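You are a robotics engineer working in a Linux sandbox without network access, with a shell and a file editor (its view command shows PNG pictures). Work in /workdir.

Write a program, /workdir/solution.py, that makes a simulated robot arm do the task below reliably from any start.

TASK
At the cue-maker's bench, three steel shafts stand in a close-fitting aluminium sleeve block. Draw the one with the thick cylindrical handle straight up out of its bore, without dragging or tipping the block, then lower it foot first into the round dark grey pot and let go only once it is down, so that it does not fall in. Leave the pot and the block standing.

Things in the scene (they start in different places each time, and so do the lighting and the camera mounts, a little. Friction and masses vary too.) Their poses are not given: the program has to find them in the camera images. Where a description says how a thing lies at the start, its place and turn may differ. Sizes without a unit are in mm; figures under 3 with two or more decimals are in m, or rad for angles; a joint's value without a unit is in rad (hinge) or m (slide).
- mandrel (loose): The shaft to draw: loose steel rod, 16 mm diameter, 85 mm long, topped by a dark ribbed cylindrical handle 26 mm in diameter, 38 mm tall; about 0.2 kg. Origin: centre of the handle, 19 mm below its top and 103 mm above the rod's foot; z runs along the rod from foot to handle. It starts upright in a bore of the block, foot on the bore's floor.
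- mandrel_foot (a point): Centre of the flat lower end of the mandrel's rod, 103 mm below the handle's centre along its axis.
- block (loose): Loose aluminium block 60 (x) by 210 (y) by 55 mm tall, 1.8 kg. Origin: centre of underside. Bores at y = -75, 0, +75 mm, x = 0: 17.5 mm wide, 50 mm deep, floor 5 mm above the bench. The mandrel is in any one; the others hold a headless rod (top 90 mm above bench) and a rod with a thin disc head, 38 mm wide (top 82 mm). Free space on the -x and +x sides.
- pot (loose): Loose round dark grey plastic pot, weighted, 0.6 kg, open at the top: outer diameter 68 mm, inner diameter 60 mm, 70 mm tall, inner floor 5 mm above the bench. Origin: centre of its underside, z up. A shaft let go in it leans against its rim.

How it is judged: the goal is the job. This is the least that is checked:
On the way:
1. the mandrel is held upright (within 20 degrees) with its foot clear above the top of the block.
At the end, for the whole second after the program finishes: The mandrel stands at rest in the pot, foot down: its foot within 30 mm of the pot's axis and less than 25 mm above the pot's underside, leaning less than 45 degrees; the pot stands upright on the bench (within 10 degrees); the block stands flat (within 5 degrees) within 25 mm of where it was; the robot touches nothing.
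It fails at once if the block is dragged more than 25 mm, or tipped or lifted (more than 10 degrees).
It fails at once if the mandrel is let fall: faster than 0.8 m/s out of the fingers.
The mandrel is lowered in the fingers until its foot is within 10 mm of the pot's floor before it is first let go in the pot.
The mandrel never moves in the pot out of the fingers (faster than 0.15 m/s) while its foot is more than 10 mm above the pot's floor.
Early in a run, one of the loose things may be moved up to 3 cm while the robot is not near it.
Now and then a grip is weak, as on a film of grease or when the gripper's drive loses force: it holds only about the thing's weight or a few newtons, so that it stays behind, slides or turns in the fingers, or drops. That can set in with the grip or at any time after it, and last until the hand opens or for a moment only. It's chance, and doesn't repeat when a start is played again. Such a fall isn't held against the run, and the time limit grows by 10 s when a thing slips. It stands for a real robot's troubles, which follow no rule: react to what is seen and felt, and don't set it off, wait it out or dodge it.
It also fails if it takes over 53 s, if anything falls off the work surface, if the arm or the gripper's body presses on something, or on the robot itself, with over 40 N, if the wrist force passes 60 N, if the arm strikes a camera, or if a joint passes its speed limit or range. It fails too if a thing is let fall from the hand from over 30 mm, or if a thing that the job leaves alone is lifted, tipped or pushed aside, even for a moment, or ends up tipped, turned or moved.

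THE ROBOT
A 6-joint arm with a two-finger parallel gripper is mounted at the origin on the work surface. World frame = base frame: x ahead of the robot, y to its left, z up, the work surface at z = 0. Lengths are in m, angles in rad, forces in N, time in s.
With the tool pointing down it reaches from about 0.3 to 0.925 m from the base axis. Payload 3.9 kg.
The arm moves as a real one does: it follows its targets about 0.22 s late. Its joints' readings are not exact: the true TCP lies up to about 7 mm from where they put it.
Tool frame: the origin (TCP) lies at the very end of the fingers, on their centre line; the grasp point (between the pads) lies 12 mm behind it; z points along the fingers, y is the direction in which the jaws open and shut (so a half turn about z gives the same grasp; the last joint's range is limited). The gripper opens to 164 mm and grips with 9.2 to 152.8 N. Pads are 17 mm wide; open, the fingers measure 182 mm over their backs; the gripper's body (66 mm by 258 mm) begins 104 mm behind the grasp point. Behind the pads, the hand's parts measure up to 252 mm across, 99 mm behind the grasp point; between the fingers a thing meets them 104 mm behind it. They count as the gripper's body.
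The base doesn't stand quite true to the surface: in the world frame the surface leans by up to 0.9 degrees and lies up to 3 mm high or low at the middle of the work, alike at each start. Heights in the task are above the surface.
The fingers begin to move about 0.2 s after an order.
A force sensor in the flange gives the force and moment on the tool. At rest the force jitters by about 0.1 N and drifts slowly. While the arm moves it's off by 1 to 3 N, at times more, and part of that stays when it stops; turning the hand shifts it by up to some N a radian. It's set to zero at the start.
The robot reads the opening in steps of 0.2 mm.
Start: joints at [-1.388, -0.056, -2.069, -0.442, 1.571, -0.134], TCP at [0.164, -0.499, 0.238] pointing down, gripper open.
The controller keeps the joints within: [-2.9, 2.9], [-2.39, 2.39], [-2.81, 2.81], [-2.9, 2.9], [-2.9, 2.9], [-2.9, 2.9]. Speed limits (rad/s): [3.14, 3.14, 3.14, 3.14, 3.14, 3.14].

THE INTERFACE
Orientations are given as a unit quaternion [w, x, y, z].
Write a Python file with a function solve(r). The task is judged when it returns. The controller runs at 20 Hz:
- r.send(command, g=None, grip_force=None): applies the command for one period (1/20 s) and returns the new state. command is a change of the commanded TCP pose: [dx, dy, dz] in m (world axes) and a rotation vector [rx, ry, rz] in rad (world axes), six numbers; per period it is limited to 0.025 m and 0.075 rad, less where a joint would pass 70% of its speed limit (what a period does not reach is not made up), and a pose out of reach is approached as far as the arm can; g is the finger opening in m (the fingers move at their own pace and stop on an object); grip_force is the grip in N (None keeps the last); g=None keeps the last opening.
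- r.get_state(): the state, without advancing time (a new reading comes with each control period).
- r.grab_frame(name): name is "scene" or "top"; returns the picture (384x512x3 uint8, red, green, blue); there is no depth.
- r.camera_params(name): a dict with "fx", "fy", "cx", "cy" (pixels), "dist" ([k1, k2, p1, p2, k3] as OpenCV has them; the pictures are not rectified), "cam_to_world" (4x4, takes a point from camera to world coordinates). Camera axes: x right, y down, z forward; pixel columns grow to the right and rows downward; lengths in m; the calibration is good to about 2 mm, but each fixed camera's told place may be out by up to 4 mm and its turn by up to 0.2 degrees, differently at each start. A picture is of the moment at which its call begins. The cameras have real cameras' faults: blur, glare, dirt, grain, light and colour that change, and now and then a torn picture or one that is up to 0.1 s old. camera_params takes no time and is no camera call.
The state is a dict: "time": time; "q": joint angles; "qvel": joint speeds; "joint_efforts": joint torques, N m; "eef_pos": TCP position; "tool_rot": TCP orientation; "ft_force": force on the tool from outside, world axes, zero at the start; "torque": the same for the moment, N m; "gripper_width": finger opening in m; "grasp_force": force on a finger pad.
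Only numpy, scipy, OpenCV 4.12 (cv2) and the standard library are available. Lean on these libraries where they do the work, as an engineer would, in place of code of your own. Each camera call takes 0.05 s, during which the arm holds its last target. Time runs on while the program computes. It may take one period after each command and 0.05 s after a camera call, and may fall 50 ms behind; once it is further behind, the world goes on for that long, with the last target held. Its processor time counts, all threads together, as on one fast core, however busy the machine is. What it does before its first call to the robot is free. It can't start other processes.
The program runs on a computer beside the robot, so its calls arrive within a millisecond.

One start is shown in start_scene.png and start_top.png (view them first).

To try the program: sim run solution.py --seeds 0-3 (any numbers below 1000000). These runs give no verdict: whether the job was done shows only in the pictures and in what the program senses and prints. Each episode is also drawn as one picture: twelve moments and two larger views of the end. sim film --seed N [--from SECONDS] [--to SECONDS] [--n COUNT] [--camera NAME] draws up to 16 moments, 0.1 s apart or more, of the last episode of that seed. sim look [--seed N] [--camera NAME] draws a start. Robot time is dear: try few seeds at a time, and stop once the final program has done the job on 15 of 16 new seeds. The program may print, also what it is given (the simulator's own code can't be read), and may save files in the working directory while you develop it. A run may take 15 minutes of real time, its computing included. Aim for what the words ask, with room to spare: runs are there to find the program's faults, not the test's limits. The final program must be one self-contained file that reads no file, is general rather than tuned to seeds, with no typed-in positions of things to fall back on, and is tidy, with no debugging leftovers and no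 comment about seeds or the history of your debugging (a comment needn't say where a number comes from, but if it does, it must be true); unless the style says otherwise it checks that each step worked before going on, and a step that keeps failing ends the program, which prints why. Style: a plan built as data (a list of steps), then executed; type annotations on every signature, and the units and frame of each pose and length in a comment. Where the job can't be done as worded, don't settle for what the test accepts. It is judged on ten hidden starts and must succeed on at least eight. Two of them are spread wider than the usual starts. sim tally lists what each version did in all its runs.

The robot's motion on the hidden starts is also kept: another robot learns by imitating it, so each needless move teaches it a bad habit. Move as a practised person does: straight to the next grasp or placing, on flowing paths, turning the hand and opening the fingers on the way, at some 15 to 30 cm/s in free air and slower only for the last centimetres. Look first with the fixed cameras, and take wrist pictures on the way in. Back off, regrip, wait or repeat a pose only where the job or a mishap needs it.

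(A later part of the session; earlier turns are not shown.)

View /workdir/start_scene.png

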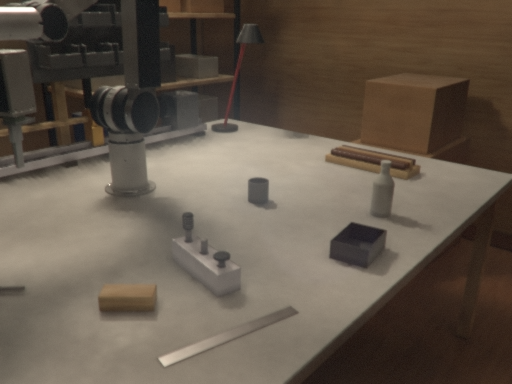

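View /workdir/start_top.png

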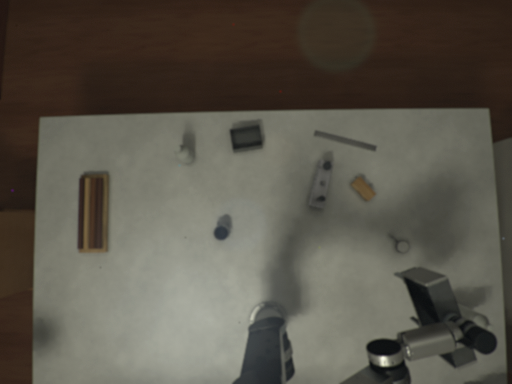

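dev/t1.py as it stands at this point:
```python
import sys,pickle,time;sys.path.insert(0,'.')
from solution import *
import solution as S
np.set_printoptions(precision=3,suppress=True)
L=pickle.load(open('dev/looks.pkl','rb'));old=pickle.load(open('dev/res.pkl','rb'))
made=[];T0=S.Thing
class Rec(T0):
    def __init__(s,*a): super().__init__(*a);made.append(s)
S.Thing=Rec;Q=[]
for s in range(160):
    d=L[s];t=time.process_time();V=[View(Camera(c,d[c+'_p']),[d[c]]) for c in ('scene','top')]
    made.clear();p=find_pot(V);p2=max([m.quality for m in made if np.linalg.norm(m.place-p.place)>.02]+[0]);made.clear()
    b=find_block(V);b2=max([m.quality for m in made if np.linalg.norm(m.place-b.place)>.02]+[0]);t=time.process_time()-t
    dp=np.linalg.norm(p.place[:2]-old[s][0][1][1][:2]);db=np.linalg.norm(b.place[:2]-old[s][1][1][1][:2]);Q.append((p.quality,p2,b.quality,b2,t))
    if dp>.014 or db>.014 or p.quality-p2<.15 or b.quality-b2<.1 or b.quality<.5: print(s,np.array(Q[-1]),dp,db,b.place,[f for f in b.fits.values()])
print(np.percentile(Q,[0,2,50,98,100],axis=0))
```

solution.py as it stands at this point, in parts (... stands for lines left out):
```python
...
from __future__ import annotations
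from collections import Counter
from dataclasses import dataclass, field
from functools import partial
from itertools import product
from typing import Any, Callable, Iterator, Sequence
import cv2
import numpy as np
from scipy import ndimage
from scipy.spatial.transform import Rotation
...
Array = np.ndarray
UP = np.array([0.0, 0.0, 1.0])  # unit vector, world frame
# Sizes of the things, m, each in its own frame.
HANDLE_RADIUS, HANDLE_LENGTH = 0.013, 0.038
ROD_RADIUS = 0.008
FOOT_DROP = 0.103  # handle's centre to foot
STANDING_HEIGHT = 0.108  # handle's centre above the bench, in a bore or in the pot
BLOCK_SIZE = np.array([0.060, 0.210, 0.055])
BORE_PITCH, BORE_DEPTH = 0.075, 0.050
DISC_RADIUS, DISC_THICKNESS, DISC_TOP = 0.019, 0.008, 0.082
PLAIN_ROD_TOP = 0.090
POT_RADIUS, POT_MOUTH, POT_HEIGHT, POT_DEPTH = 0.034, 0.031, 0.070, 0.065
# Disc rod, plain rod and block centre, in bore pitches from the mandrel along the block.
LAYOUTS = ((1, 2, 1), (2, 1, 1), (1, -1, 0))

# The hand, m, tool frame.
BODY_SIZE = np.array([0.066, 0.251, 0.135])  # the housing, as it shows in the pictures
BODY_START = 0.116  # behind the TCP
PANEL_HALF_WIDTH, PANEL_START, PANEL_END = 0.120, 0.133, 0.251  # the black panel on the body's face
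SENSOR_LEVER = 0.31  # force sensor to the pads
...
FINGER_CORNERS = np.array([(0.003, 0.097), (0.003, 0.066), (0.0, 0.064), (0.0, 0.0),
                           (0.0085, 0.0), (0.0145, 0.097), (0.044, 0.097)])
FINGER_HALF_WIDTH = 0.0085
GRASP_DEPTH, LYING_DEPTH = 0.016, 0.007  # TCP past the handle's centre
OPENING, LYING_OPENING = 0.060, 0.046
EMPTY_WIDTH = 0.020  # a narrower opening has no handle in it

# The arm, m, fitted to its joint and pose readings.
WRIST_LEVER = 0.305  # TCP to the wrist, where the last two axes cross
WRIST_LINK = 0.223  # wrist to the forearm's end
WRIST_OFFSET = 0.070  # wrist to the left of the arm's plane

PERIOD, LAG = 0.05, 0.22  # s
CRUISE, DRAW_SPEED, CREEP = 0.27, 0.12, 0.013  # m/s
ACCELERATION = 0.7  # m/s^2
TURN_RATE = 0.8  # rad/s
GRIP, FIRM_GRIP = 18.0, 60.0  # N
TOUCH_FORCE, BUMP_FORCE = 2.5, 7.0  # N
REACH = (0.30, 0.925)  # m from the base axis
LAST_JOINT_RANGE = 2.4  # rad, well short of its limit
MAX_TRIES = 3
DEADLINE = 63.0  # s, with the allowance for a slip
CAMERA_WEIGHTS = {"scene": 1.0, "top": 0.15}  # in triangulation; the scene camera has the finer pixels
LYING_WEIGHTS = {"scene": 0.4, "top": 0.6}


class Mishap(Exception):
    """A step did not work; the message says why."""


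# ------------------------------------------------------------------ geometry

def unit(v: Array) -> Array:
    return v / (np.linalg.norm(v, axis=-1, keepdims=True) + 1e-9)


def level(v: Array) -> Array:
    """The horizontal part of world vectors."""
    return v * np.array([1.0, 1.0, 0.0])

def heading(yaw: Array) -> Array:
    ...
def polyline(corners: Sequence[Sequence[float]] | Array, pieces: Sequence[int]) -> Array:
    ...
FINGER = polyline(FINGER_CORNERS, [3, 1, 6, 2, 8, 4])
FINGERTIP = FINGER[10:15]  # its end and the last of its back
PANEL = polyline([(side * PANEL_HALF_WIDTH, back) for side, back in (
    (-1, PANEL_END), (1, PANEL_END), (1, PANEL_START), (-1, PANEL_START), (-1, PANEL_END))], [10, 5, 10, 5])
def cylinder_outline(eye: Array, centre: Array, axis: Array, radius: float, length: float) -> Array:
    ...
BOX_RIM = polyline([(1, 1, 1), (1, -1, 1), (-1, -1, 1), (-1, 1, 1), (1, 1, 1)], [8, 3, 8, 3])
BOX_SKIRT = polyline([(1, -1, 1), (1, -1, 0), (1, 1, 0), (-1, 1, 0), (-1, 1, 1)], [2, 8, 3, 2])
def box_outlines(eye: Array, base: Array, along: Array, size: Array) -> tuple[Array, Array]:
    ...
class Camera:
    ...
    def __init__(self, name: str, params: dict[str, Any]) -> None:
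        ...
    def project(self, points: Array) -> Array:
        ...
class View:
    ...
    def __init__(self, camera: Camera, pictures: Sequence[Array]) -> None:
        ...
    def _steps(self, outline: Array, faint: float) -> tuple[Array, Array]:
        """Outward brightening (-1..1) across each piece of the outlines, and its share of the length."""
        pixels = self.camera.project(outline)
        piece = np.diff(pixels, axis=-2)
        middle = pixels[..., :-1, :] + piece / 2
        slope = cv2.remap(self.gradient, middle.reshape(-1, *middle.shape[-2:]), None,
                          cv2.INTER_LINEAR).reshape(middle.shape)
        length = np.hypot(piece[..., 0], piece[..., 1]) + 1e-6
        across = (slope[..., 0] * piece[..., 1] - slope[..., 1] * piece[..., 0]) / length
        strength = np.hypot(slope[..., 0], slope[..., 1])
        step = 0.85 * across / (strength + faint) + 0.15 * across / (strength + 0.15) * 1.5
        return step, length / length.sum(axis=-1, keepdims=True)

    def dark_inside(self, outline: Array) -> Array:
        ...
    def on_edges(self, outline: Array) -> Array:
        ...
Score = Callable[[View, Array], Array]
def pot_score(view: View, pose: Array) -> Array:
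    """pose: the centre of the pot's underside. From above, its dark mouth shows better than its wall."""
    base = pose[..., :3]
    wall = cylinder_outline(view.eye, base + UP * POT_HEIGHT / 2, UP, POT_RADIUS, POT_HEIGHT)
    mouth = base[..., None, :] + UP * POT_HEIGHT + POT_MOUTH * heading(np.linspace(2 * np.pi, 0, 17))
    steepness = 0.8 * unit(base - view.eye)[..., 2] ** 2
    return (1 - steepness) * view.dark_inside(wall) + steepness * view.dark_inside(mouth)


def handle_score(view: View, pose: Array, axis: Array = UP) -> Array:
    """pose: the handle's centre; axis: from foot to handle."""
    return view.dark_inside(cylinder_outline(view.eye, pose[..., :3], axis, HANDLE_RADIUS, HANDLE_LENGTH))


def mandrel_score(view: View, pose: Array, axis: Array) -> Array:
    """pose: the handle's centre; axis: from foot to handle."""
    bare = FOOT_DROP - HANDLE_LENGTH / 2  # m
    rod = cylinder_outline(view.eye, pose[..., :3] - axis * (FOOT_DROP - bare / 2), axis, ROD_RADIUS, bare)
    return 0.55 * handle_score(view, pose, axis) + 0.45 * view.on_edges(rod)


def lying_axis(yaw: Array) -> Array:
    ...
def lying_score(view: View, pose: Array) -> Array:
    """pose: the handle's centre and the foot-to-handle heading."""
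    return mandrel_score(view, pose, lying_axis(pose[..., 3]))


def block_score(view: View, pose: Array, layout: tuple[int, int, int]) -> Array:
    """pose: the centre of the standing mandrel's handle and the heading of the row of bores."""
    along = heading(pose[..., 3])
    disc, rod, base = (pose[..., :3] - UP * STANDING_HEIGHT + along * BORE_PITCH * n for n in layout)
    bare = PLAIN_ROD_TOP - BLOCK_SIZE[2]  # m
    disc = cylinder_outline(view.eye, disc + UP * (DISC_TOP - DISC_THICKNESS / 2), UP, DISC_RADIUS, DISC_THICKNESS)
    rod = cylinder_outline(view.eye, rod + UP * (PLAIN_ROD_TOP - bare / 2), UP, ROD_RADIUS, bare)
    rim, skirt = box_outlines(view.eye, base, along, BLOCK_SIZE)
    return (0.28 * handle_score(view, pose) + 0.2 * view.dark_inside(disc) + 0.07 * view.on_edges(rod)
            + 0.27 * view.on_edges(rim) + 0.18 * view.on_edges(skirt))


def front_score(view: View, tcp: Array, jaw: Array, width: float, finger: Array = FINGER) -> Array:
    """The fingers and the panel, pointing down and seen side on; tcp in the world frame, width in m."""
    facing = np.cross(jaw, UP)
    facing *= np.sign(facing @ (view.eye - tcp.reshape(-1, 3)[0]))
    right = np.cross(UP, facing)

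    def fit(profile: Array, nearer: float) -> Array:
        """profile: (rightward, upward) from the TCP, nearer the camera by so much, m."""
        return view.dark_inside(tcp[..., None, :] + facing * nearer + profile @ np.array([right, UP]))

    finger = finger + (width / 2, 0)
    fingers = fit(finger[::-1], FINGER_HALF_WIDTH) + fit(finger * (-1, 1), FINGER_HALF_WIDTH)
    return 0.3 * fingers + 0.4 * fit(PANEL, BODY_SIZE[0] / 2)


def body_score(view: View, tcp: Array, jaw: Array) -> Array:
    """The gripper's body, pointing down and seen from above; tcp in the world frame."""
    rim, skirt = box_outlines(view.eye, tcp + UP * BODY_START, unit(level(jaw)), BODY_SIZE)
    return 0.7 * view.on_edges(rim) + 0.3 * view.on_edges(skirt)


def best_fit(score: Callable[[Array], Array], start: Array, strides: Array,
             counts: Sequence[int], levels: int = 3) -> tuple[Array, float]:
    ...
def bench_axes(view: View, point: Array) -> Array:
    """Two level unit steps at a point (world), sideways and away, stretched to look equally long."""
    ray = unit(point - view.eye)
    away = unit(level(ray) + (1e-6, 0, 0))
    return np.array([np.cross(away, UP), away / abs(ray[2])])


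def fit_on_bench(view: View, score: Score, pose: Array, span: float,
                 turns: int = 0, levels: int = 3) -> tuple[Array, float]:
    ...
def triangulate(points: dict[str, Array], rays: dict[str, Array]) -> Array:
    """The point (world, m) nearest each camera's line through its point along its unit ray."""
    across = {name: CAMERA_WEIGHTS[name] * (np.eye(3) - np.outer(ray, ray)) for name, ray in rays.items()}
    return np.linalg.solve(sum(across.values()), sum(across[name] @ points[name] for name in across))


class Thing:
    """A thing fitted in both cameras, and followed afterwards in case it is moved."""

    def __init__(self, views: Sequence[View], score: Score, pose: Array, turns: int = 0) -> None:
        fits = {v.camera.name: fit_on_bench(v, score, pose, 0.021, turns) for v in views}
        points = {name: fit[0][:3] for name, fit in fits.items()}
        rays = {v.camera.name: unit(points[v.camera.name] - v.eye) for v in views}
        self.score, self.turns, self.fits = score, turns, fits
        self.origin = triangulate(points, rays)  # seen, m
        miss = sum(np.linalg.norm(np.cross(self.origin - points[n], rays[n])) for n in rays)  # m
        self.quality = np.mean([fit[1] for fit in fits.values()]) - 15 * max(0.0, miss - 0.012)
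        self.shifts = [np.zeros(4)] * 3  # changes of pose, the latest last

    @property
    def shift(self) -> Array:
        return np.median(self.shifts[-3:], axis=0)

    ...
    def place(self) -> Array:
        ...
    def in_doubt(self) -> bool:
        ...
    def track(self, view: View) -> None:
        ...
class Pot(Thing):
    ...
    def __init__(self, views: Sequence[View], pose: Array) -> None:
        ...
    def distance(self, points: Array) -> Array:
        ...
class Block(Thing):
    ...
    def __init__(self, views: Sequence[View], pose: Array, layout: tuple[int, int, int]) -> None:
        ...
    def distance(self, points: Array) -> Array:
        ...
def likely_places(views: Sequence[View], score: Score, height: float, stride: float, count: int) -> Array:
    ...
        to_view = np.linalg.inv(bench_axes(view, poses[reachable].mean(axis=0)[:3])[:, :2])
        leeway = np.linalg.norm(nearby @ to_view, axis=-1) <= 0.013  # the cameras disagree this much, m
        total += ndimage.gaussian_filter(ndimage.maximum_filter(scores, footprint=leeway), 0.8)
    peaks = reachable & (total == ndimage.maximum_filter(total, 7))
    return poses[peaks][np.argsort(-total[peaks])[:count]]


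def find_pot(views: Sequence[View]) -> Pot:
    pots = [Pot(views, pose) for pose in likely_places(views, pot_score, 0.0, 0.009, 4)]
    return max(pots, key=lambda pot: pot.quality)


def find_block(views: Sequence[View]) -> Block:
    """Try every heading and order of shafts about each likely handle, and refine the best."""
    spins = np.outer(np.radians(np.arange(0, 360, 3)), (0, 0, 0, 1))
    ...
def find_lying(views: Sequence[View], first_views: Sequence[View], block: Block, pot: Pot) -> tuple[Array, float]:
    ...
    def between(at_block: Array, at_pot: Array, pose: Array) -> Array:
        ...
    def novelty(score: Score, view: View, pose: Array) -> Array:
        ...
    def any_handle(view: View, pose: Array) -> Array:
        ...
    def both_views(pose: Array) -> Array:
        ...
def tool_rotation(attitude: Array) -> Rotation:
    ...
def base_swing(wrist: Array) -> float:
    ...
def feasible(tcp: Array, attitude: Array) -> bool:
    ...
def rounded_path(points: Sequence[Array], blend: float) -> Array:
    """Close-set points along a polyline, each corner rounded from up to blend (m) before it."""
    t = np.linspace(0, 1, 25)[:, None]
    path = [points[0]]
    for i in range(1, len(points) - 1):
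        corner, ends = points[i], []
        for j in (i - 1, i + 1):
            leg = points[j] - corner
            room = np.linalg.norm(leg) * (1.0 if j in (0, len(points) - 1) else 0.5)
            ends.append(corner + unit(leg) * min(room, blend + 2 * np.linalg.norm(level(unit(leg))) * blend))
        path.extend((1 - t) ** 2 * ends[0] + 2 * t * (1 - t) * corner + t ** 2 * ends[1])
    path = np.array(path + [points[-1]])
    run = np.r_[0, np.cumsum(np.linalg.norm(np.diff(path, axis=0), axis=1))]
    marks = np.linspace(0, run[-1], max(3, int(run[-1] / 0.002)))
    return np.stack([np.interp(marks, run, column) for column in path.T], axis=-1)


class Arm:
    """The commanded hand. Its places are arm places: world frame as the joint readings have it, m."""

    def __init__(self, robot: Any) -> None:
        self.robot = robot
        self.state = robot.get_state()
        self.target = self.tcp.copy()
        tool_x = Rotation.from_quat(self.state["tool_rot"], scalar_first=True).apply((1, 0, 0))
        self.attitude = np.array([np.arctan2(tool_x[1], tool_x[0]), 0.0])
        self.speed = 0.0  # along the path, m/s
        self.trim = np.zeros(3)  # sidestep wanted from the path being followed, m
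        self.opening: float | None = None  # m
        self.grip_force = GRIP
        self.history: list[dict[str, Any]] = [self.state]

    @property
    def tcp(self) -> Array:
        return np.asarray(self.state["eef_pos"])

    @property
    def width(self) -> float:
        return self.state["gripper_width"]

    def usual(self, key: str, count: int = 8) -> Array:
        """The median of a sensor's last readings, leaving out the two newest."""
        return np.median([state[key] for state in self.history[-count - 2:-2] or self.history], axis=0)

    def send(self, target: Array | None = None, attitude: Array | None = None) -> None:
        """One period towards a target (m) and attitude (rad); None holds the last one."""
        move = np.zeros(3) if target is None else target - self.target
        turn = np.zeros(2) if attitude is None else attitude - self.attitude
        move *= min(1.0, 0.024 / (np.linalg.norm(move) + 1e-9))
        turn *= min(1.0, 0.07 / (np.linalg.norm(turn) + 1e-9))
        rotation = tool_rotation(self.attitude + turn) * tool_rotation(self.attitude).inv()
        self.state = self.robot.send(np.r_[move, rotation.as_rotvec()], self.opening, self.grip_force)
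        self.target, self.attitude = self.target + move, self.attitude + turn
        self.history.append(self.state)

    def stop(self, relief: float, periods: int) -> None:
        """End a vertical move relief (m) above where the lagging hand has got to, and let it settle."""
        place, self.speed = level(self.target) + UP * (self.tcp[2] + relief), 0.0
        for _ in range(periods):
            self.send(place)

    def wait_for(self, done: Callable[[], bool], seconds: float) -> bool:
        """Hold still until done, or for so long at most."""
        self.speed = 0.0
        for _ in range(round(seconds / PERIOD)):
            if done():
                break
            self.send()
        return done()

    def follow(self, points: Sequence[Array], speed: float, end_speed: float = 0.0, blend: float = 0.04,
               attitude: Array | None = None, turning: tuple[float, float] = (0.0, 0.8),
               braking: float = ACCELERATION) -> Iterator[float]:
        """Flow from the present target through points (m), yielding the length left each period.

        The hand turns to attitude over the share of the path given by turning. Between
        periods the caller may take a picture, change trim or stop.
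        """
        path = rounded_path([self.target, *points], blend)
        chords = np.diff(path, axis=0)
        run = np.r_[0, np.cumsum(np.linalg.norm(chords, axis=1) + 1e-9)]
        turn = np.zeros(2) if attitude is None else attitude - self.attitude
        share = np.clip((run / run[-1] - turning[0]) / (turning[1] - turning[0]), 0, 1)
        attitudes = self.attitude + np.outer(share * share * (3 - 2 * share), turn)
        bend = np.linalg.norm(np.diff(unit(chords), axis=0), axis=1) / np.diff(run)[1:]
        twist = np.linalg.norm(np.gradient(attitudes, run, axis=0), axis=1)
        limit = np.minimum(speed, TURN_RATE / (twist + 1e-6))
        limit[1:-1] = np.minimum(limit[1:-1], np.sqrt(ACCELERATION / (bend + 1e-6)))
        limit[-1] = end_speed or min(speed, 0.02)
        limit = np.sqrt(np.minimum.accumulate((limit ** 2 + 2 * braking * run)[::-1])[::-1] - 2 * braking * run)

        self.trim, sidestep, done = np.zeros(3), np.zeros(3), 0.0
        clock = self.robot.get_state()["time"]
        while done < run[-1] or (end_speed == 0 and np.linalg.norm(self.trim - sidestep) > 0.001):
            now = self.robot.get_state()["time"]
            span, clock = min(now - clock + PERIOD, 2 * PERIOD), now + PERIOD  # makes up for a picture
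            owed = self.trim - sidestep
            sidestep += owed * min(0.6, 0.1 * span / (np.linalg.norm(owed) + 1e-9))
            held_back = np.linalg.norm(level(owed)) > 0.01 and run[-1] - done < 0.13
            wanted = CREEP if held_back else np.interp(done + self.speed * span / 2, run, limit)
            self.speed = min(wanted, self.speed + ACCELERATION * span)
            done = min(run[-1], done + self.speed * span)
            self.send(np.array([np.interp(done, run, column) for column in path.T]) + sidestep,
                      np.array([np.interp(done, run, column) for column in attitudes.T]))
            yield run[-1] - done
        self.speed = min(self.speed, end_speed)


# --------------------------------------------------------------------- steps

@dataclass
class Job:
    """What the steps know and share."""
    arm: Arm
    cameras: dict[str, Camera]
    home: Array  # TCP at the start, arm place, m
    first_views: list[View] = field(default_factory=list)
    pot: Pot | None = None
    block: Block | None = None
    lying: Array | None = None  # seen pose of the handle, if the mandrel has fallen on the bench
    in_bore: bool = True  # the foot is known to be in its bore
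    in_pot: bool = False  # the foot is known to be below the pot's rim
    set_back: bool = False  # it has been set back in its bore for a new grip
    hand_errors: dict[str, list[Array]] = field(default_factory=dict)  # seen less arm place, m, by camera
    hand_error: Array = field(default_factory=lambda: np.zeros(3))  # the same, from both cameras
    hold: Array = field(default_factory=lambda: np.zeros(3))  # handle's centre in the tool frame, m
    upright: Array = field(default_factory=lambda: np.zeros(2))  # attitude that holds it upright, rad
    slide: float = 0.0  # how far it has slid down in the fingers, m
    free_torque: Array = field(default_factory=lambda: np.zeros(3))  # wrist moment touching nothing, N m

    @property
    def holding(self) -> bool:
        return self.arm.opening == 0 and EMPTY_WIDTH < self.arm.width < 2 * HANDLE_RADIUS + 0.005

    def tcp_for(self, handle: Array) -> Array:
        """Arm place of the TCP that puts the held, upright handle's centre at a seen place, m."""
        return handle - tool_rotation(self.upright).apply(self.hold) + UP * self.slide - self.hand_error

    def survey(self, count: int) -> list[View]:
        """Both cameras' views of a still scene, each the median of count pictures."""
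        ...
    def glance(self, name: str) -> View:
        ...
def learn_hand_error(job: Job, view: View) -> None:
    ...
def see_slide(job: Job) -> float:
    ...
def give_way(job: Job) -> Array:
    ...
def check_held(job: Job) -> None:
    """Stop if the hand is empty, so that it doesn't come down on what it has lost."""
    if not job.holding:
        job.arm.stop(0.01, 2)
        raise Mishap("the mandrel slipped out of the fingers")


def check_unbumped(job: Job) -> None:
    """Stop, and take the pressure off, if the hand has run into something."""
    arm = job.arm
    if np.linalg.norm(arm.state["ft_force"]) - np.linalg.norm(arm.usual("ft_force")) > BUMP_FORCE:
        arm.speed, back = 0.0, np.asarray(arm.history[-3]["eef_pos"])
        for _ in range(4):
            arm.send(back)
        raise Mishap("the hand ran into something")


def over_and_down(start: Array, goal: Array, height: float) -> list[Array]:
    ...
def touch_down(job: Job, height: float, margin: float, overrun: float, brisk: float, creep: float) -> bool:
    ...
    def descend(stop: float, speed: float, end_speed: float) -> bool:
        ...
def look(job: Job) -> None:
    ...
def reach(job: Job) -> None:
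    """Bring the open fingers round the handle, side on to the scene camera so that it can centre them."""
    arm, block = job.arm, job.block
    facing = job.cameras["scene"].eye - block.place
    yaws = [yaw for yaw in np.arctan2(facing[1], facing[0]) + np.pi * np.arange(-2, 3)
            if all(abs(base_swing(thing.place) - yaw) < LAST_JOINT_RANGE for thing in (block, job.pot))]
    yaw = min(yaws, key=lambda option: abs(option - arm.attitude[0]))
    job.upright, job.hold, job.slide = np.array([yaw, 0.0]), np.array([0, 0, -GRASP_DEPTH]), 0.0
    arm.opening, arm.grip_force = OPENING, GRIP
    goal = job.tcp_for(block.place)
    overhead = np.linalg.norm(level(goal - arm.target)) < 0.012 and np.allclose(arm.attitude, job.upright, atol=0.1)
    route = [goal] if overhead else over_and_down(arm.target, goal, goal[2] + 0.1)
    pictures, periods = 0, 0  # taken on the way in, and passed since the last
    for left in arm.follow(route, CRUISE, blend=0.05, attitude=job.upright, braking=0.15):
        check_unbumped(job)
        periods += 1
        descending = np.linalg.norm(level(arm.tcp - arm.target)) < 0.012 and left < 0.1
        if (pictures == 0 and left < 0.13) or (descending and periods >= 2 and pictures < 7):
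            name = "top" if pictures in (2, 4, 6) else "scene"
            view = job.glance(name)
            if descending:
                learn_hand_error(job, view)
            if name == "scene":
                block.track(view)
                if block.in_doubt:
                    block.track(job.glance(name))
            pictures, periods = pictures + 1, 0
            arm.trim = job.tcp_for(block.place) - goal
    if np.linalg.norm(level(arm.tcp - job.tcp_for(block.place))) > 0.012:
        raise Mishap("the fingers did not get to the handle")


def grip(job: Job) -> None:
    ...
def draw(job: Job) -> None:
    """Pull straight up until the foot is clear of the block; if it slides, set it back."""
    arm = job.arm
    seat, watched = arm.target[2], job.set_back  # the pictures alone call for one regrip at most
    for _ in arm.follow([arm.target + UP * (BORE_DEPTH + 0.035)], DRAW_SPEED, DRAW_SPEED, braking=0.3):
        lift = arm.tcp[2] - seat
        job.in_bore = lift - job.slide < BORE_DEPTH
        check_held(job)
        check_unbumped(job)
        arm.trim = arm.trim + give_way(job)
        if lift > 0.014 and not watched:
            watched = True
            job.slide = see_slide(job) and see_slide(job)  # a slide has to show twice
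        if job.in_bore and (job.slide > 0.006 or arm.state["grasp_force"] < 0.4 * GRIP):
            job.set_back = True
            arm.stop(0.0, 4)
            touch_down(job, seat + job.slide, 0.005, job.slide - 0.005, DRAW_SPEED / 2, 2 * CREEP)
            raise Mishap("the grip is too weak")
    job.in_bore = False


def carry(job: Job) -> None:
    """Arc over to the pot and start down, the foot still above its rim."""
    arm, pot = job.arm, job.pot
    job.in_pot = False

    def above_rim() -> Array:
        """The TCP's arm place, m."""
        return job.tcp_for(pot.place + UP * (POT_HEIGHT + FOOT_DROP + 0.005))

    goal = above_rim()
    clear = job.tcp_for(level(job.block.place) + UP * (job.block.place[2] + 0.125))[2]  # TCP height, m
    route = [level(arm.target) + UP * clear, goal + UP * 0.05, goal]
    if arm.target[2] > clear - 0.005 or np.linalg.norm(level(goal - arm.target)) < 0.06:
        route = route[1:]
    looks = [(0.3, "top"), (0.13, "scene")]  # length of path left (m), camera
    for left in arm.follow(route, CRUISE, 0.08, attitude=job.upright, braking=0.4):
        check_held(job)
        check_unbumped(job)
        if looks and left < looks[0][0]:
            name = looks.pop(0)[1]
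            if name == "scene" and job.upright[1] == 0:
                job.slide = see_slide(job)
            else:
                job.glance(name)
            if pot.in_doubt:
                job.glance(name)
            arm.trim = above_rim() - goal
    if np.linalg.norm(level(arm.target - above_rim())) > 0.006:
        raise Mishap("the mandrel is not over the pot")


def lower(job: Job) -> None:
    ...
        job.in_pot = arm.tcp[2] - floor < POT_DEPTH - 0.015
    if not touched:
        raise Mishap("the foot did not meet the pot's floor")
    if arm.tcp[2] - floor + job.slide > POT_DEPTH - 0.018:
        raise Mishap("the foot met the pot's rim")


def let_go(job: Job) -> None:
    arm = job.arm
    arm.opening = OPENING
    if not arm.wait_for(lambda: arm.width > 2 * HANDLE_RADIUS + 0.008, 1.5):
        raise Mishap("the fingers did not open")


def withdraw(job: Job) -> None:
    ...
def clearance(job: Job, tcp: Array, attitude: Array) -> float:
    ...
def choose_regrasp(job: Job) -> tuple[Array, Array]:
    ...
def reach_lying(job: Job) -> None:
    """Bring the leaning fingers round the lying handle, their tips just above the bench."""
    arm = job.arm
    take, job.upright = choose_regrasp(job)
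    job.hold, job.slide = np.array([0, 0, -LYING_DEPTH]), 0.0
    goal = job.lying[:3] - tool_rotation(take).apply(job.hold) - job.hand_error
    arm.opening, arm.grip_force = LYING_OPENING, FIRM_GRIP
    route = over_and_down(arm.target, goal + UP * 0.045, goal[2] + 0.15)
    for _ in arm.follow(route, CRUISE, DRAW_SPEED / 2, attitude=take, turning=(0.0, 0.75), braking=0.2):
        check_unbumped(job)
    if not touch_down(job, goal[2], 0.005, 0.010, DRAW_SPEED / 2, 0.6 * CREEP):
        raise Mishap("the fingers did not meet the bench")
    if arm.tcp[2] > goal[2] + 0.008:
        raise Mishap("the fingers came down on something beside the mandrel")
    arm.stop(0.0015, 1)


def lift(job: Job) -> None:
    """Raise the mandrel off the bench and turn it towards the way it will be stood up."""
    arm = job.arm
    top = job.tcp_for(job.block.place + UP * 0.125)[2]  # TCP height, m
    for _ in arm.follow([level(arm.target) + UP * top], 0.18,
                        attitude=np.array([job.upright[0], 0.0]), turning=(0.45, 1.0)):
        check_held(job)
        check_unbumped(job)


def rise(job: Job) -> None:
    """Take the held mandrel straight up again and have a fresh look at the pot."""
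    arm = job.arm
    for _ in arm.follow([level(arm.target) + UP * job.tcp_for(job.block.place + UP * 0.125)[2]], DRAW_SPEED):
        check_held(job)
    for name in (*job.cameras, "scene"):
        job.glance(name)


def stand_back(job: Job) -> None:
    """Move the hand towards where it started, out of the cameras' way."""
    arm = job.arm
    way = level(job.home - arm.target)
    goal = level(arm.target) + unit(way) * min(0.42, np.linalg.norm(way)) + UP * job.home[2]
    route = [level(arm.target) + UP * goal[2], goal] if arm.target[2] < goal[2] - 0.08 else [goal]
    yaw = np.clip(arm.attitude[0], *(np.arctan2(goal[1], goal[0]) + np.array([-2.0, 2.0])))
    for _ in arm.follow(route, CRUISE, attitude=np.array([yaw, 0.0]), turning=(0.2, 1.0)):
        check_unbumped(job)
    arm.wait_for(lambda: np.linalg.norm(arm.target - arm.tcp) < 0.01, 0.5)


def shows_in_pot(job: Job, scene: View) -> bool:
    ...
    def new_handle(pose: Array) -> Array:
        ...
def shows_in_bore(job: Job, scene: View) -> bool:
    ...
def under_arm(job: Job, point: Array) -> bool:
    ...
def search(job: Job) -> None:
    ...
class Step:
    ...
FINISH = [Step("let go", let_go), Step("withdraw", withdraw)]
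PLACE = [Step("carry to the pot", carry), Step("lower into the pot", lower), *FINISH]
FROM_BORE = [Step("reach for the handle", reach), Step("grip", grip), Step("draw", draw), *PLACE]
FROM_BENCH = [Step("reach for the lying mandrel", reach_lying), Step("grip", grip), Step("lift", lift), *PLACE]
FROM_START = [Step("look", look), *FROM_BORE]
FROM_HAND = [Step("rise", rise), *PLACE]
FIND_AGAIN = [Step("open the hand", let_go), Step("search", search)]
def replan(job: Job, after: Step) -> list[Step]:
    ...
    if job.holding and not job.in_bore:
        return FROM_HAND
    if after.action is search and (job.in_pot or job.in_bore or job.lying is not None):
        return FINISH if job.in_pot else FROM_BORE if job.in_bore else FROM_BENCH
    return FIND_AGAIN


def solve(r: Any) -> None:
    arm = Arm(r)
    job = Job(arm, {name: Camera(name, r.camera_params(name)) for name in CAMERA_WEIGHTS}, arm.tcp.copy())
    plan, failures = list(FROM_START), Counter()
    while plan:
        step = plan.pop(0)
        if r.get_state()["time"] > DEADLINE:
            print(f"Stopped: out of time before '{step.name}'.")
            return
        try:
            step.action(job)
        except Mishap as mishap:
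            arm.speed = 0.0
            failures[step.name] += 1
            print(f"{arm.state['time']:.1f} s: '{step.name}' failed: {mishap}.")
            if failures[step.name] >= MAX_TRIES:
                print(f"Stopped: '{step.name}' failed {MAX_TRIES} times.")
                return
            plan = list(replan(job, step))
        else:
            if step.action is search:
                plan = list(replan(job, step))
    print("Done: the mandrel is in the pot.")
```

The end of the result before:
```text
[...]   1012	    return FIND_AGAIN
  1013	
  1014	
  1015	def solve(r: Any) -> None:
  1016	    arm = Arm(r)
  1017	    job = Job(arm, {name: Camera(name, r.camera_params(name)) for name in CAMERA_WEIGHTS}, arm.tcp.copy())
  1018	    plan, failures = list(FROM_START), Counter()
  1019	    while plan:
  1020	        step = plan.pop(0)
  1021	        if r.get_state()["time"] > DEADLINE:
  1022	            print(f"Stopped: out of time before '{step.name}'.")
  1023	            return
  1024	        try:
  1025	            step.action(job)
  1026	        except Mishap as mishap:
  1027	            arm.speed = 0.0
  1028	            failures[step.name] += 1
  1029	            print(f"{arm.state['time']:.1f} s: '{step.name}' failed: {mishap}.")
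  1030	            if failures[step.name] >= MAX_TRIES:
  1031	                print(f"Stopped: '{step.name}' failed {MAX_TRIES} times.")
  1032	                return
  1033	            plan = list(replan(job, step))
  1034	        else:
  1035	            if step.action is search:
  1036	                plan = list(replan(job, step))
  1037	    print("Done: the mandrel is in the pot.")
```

```bash
cd /workdir && cp solution.py dev/solution_before_tidy.py && cat > /tmp/tidy.py <<'EOF'
s = open('solution.py').read()
def rep(a, b):
    global s
    assert s.count(a) == 1, (s.count(a), a)
    s = s.replace(a, b)

rep("DISC_RADIUS, DISC_THICKNESS, DISC_TOP = 0.019, 0.008, 0.082\n",
    "DISC_RADIUS, DISC_THICKNESS, DISC_TOP = 0.019, 0.008, 0.082  # the thickness is an estimate\n")
rep("POT_RADIUS, POT_MOUTH, POT_HEIGHT, POT_DEPTH = 0.034, 0.031, 0.070, 0.065\n",
    "POT_RADIUS, POT_HEIGHT, POT_DEPTH = 0.034, 0.070, 0.065\n"
    "POT_MOUTH = 0.031  # radius of the dark opening, as it shows in the pictures\n")
rep("PERIOD, LAG = 0.05, 0.22  # s\n",
    "CARRY_LIFT = 0.125  # m that the handle is raised, world z, for the foot to pass over everything\n"
    "PERIOD, LAG = 0.05, 0.22  # s\n")
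rep('LYING_WEIGHTS = {"scene": 0.4, "top": 0.6}\n',
    'LYING_WEIGHTS = {"scene": 0.4, "top": 0.6}  # in looking for a mandrel that lies on the bench\n')
rep("def unit(v: Array) -> Array:\n", 'def unit(v: Array) -> Array:\n    """Vectors scaled to length 1."""\n')
rep("0.15 * across / (strength + 0.15) * 1.5", "0.225 * across / (strength + 0.15)")
rep('"""pose: the centre of the pot\'s underside. From above, its dark mouth shows better than its wall."""',
    '"""pose: the centre of the pot\'s underside (world, m). From above, its mouth shows better than its wall."""')
rep('''axis: Array = UP) -> Array:
    """pose: the handle's centre; axis: from foot to handle."""''', '''axis: Array = UP) -> Array:
    """pose: the handle's centre (world, m); axis: unit vector from foot to handle."""''')
rep('''"""pose: the handle's centre; axis: from foot to handle."""''',
    '''"""pose: the handle's centre (world, m); axis: unit vector from foot to handle."""''')
rep('''"""pose: the handle's centre and the foot-to-handle heading."""''',
    '''"""pose: the handle's centre (world, m) and the foot-to-handle heading (rad)."""''')
rep('''"""pose: the centre of the standing mandrel's handle and the heading of the row of bores."""''',
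    '''"""pose: the centre of the standing mandrel's handle (world, m) and the heading of the bores' row (rad)."""''')
rep('''seen side on; tcp in the world frame, width in m."""''', '''seen side on; tcp (world frame) and width in m."""''')
rep('''seen from above; tcp in the world frame."""''', '''seen from above; tcp in the world frame, m."""''')
rep('''"""Two level unit steps at a point (world), sideways and away, stretched to look equally long."""''',
    '''"""Two level directions at a point (world, m), sideways and away, the second stretched to look as long."""''')
rep('''    def shift(self) -> Array:
''', '''    def shift(self) -> Array:
        """How its pose has changed since it was found, world frame, m and rad."""
''')
rep('''def find_pot(views: Sequence[View]) -> Pot:
''', '''def find_pot(views: Sequence[View]) -> Pot:
    """Fit the pot at the likeliest places and keep the best."""
''')
rep('''"""Close-set points along a polyline, each corner rounded from up to blend (m) before it."""''',
    '''"""Close-set points along a polyline (world, m); corners take blend (m) of a vertical leg, thrice of a level one."""''')
rep('''        self.target = self.tcp.copy()
''', '''        self.target = self.tcp.copy()  # commanded TCP, arm place, m
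''')
rep('''np.arctan2(tool_x[1], tool_x[0]), 0.0])
''', '''np.arctan2(tool_x[1], tool_x[0]), 0.0])  # commanded yaw and tilt, rad
''')
rep("        self.grip_force = GRIP\n", "        self.grip_force = GRIP  # N\n")
rep('''    def tcp(self) -> Array:
''', '''    def tcp(self) -> Array:
        """Where the TCP has got to, arm place, m."""
''')
rep('''    def width(self) -> float:
''', '''    def width(self) -> float:
        """The fingers' opening, m."""
''')
rep('''    def holding(self) -> bool:
        return self.arm.opening == 0 and EMPTY_WIDTH < self.arm.width < 2 * HANDLE_RADIUS + 0.005
''', '''    def holding(self) -> bool:
        """Whether the fingers are shut on something as wide as the handle."""
        return self.arm.opening == 0 and EMPTY_WIDTH < self.arm.width < 2 * HANDLE_RADIUS + 0.005

    @property
    def carry_height(self) -> float:
        """Height of the TCP (arm place, m) at which the upright mandrel passes over everything."""
        return self.tcp_for(self.block.place + UP * CARRY_LIFT)[2]
''')
rep('''    goal = above_rim()
    clear = job.tcp_for(level(job.block.place) + UP * (job.block.place[2] + 0.125))[2]  # TCP height, m
    route = [level(arm.target) + UP * clear, goal + UP * 0.05, goal]
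    if arm.target[2] > clear - 0.005 or''', '''    goal = above_rim()
    route = [level(arm.target) + UP * job.carry_height, goal + UP * 0.05, goal]
    if arm.target[2] > job.carry_height - 0.005 or''')
rep('''    top = job.tcp_for(job.block.place + UP * 0.125)[2]  # TCP height, m
    for _ in arm.follow([level(arm.target) + UP * top], 0.18,''', '''    for _ in arm.follow([level(arm.target) + UP * job.carry_height], 0.18,''')
rep("UP * job.tcp_for(job.block.place + UP * 0.125)[2]]", "UP * job.carry_height]")
rep('''def let_go(job: Job) -> None:
''', '''def let_go(job: Job) -> None:
    """Open the fingers clear of the handle."""
''')
rep('''def solve(r: Any) -> None:
''', '''def solve(r: Any) -> None:
    """Work through the plan, making a new one after a mishap."""
''')
rep('''    goal = job.tcp_for(block.place)
''', '''    goal = job.tcp_for(block.place)  # arm place, m
''')
rep('''    goal = job.lying[:3] - tool_rotation(take).apply(job.hold) - job.hand_error
''', '''    goal = job.lying[:3] - tool_rotation(take).apply(job.hold) - job.hand_error  # arm place, m
''')
rep('''np.linalg.norm(way)) + UP * job.home[2]
''', '''np.linalg.norm(way)) + UP * job.home[2]  # arm place, m
''')

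# bump while drawing: set back first
rep('''def check_unbumped(job: Job) -> None:
    """Stop, and take the pressure off, if the hand has run into something."""
    arm = job.arm
    if np.linalg.norm(arm.state["ft_force"]) - np.linalg.norm(arm.usual("ft_force")) > BUMP_FORCE:
''', '''def bumped(arm: Arm) -> bool:
    """Whether the force on the hand has just jumped."""
    return bool(np.linalg.norm(arm.state["ft_force"]) - np.linalg.norm(arm.usual("ft_force")) > BUMP_FORCE)


def check_unbumped(job: Job) -> None:
    """Stop, and take the pressure off, if the hand has run into something."""
    arm = job.arm
    if bumped(arm):
''')
rep('''    """Pull straight up until the foot is clear of the block; if it slides, set it back."""
    arm = job.arm
    seat, watched = arm.target[2], job.set_back  # the pictures alone call for one regrip at most
''', '''    """Pull straight up until the foot is clear of the block; if it slides or binds, set it back."""
    arm = job.arm
    seat = arm.target[2]  # TCP height, m
    watched = job.set_back  # the pictures alone call for one regrip at most
''')
rep('''        lift = arm.tcp[2] - seat
        job.in_bore = lift - job.slide < BORE_DEPTH
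        check_held(job)
        check_unbumped(job)
        arm.trim = arm.trim + give_way(job)
        if lift > 0.014 and not watched:
''', '''        risen = arm.tcp[2] - seat  # m
        job.in_bore = risen - job.slide < BORE_DEPTH
        check_held(job)
        arm.trim = arm.trim + give_way(job)
        if risen > 0.014 and not watched:
''')
rep('''        if job.in_bore and (job.slide > 0.006 or arm.state["grasp_force"] < 0.4 * GRIP):
''', '''        binds = bumped(arm)
        if job.in_bore and (binds or job.slide > 0.006 or arm.state["grasp_force"] < 0.4 * GRIP):
''')
rep('''            raise Mishap("the grip is too weak")
''', '''            raise Mishap("the mandrel binds in its bore" if binds else "the grip is too weak")
''')
open('solution.py', 'w').write(s)
EOF
python3 /tmp/tidy.py && python3 -c "import solution" && awk 'length>120{print FILENAME": "FNR}' solution.py; python3 -m pyflakes solution.py 2>&1 | head; sim tally | tail -30
```

```text
versions 1-3: 8 runs
version 4, dev/rec.py: 3 runs, on seeds 3-5; peak wrist force 31 N, highest fall 108 mm, largest shift of a thing to be left alone 0 mm
version 5, dev/rec.py: 3 runs, on seeds 3-5; peak wrist force 36 N, highest fall 97 mm, largest shift of a thing to be left alone 0 mm
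version 6, dev/rec.py: 1 runs, on seeds 3; peak wrist force 15 N, highest fall 100 mm, largest shift of a thing to be left alone 0 mm
version 7, dev/rec.py: 6 runs, on seeds 6-11; peak wrist force 17 N, highest fall 0 mm, largest shift of a thing to be left alone 0 mm
version 8, dev/rec.py: 1 runs, on seeds 12; peak wrist force 12 N, highest fall 0 mm, largest shift of a thing to be left alone 0 mm
version 9, dev/rec.py: 1 runs, on seeds 13; peak wrist force 18 N, highest fall 48 mm, largest shift of a thing to be left alone 2 mm
version 10, dev/rec.py: 1 runs, on seeds 3; peak wrist force 15 N, highest fall 100 mm, largest shift of a thing to be left alone 0 mm
version 11, dev/rec.py: 5 runs, on seeds 73,111,126,130,140; peak wrist force 17 N, highest fall 0 mm, largest shift of a thing to be left alone 1 mm
version 12, dev/rec.py: 1 runs, on seeds 14; peak wrist force 60 N, highest fall 0 mm, largest shift of a thing to be left alone 4 mm
version 13, dev/rec.py: 2 runs, on seeds 15-16; peak wrist force 59 N, highest fall 78 mm, largest shift of a thing to be left alone 0 mm
version 14, dev/rec.py: 1 runs, on seeds 14; peak wrist force 7 N, highest fall 7 mm, largest shift of a thing to be left alone 1 mm
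version 15, dev/rec.py: 1 runs, on seeds 15; peak wrist force 4 N, highest fall 78 mm, largest shift of a thing to be left alone 0 mm
The program as it stands hasn't run.
```

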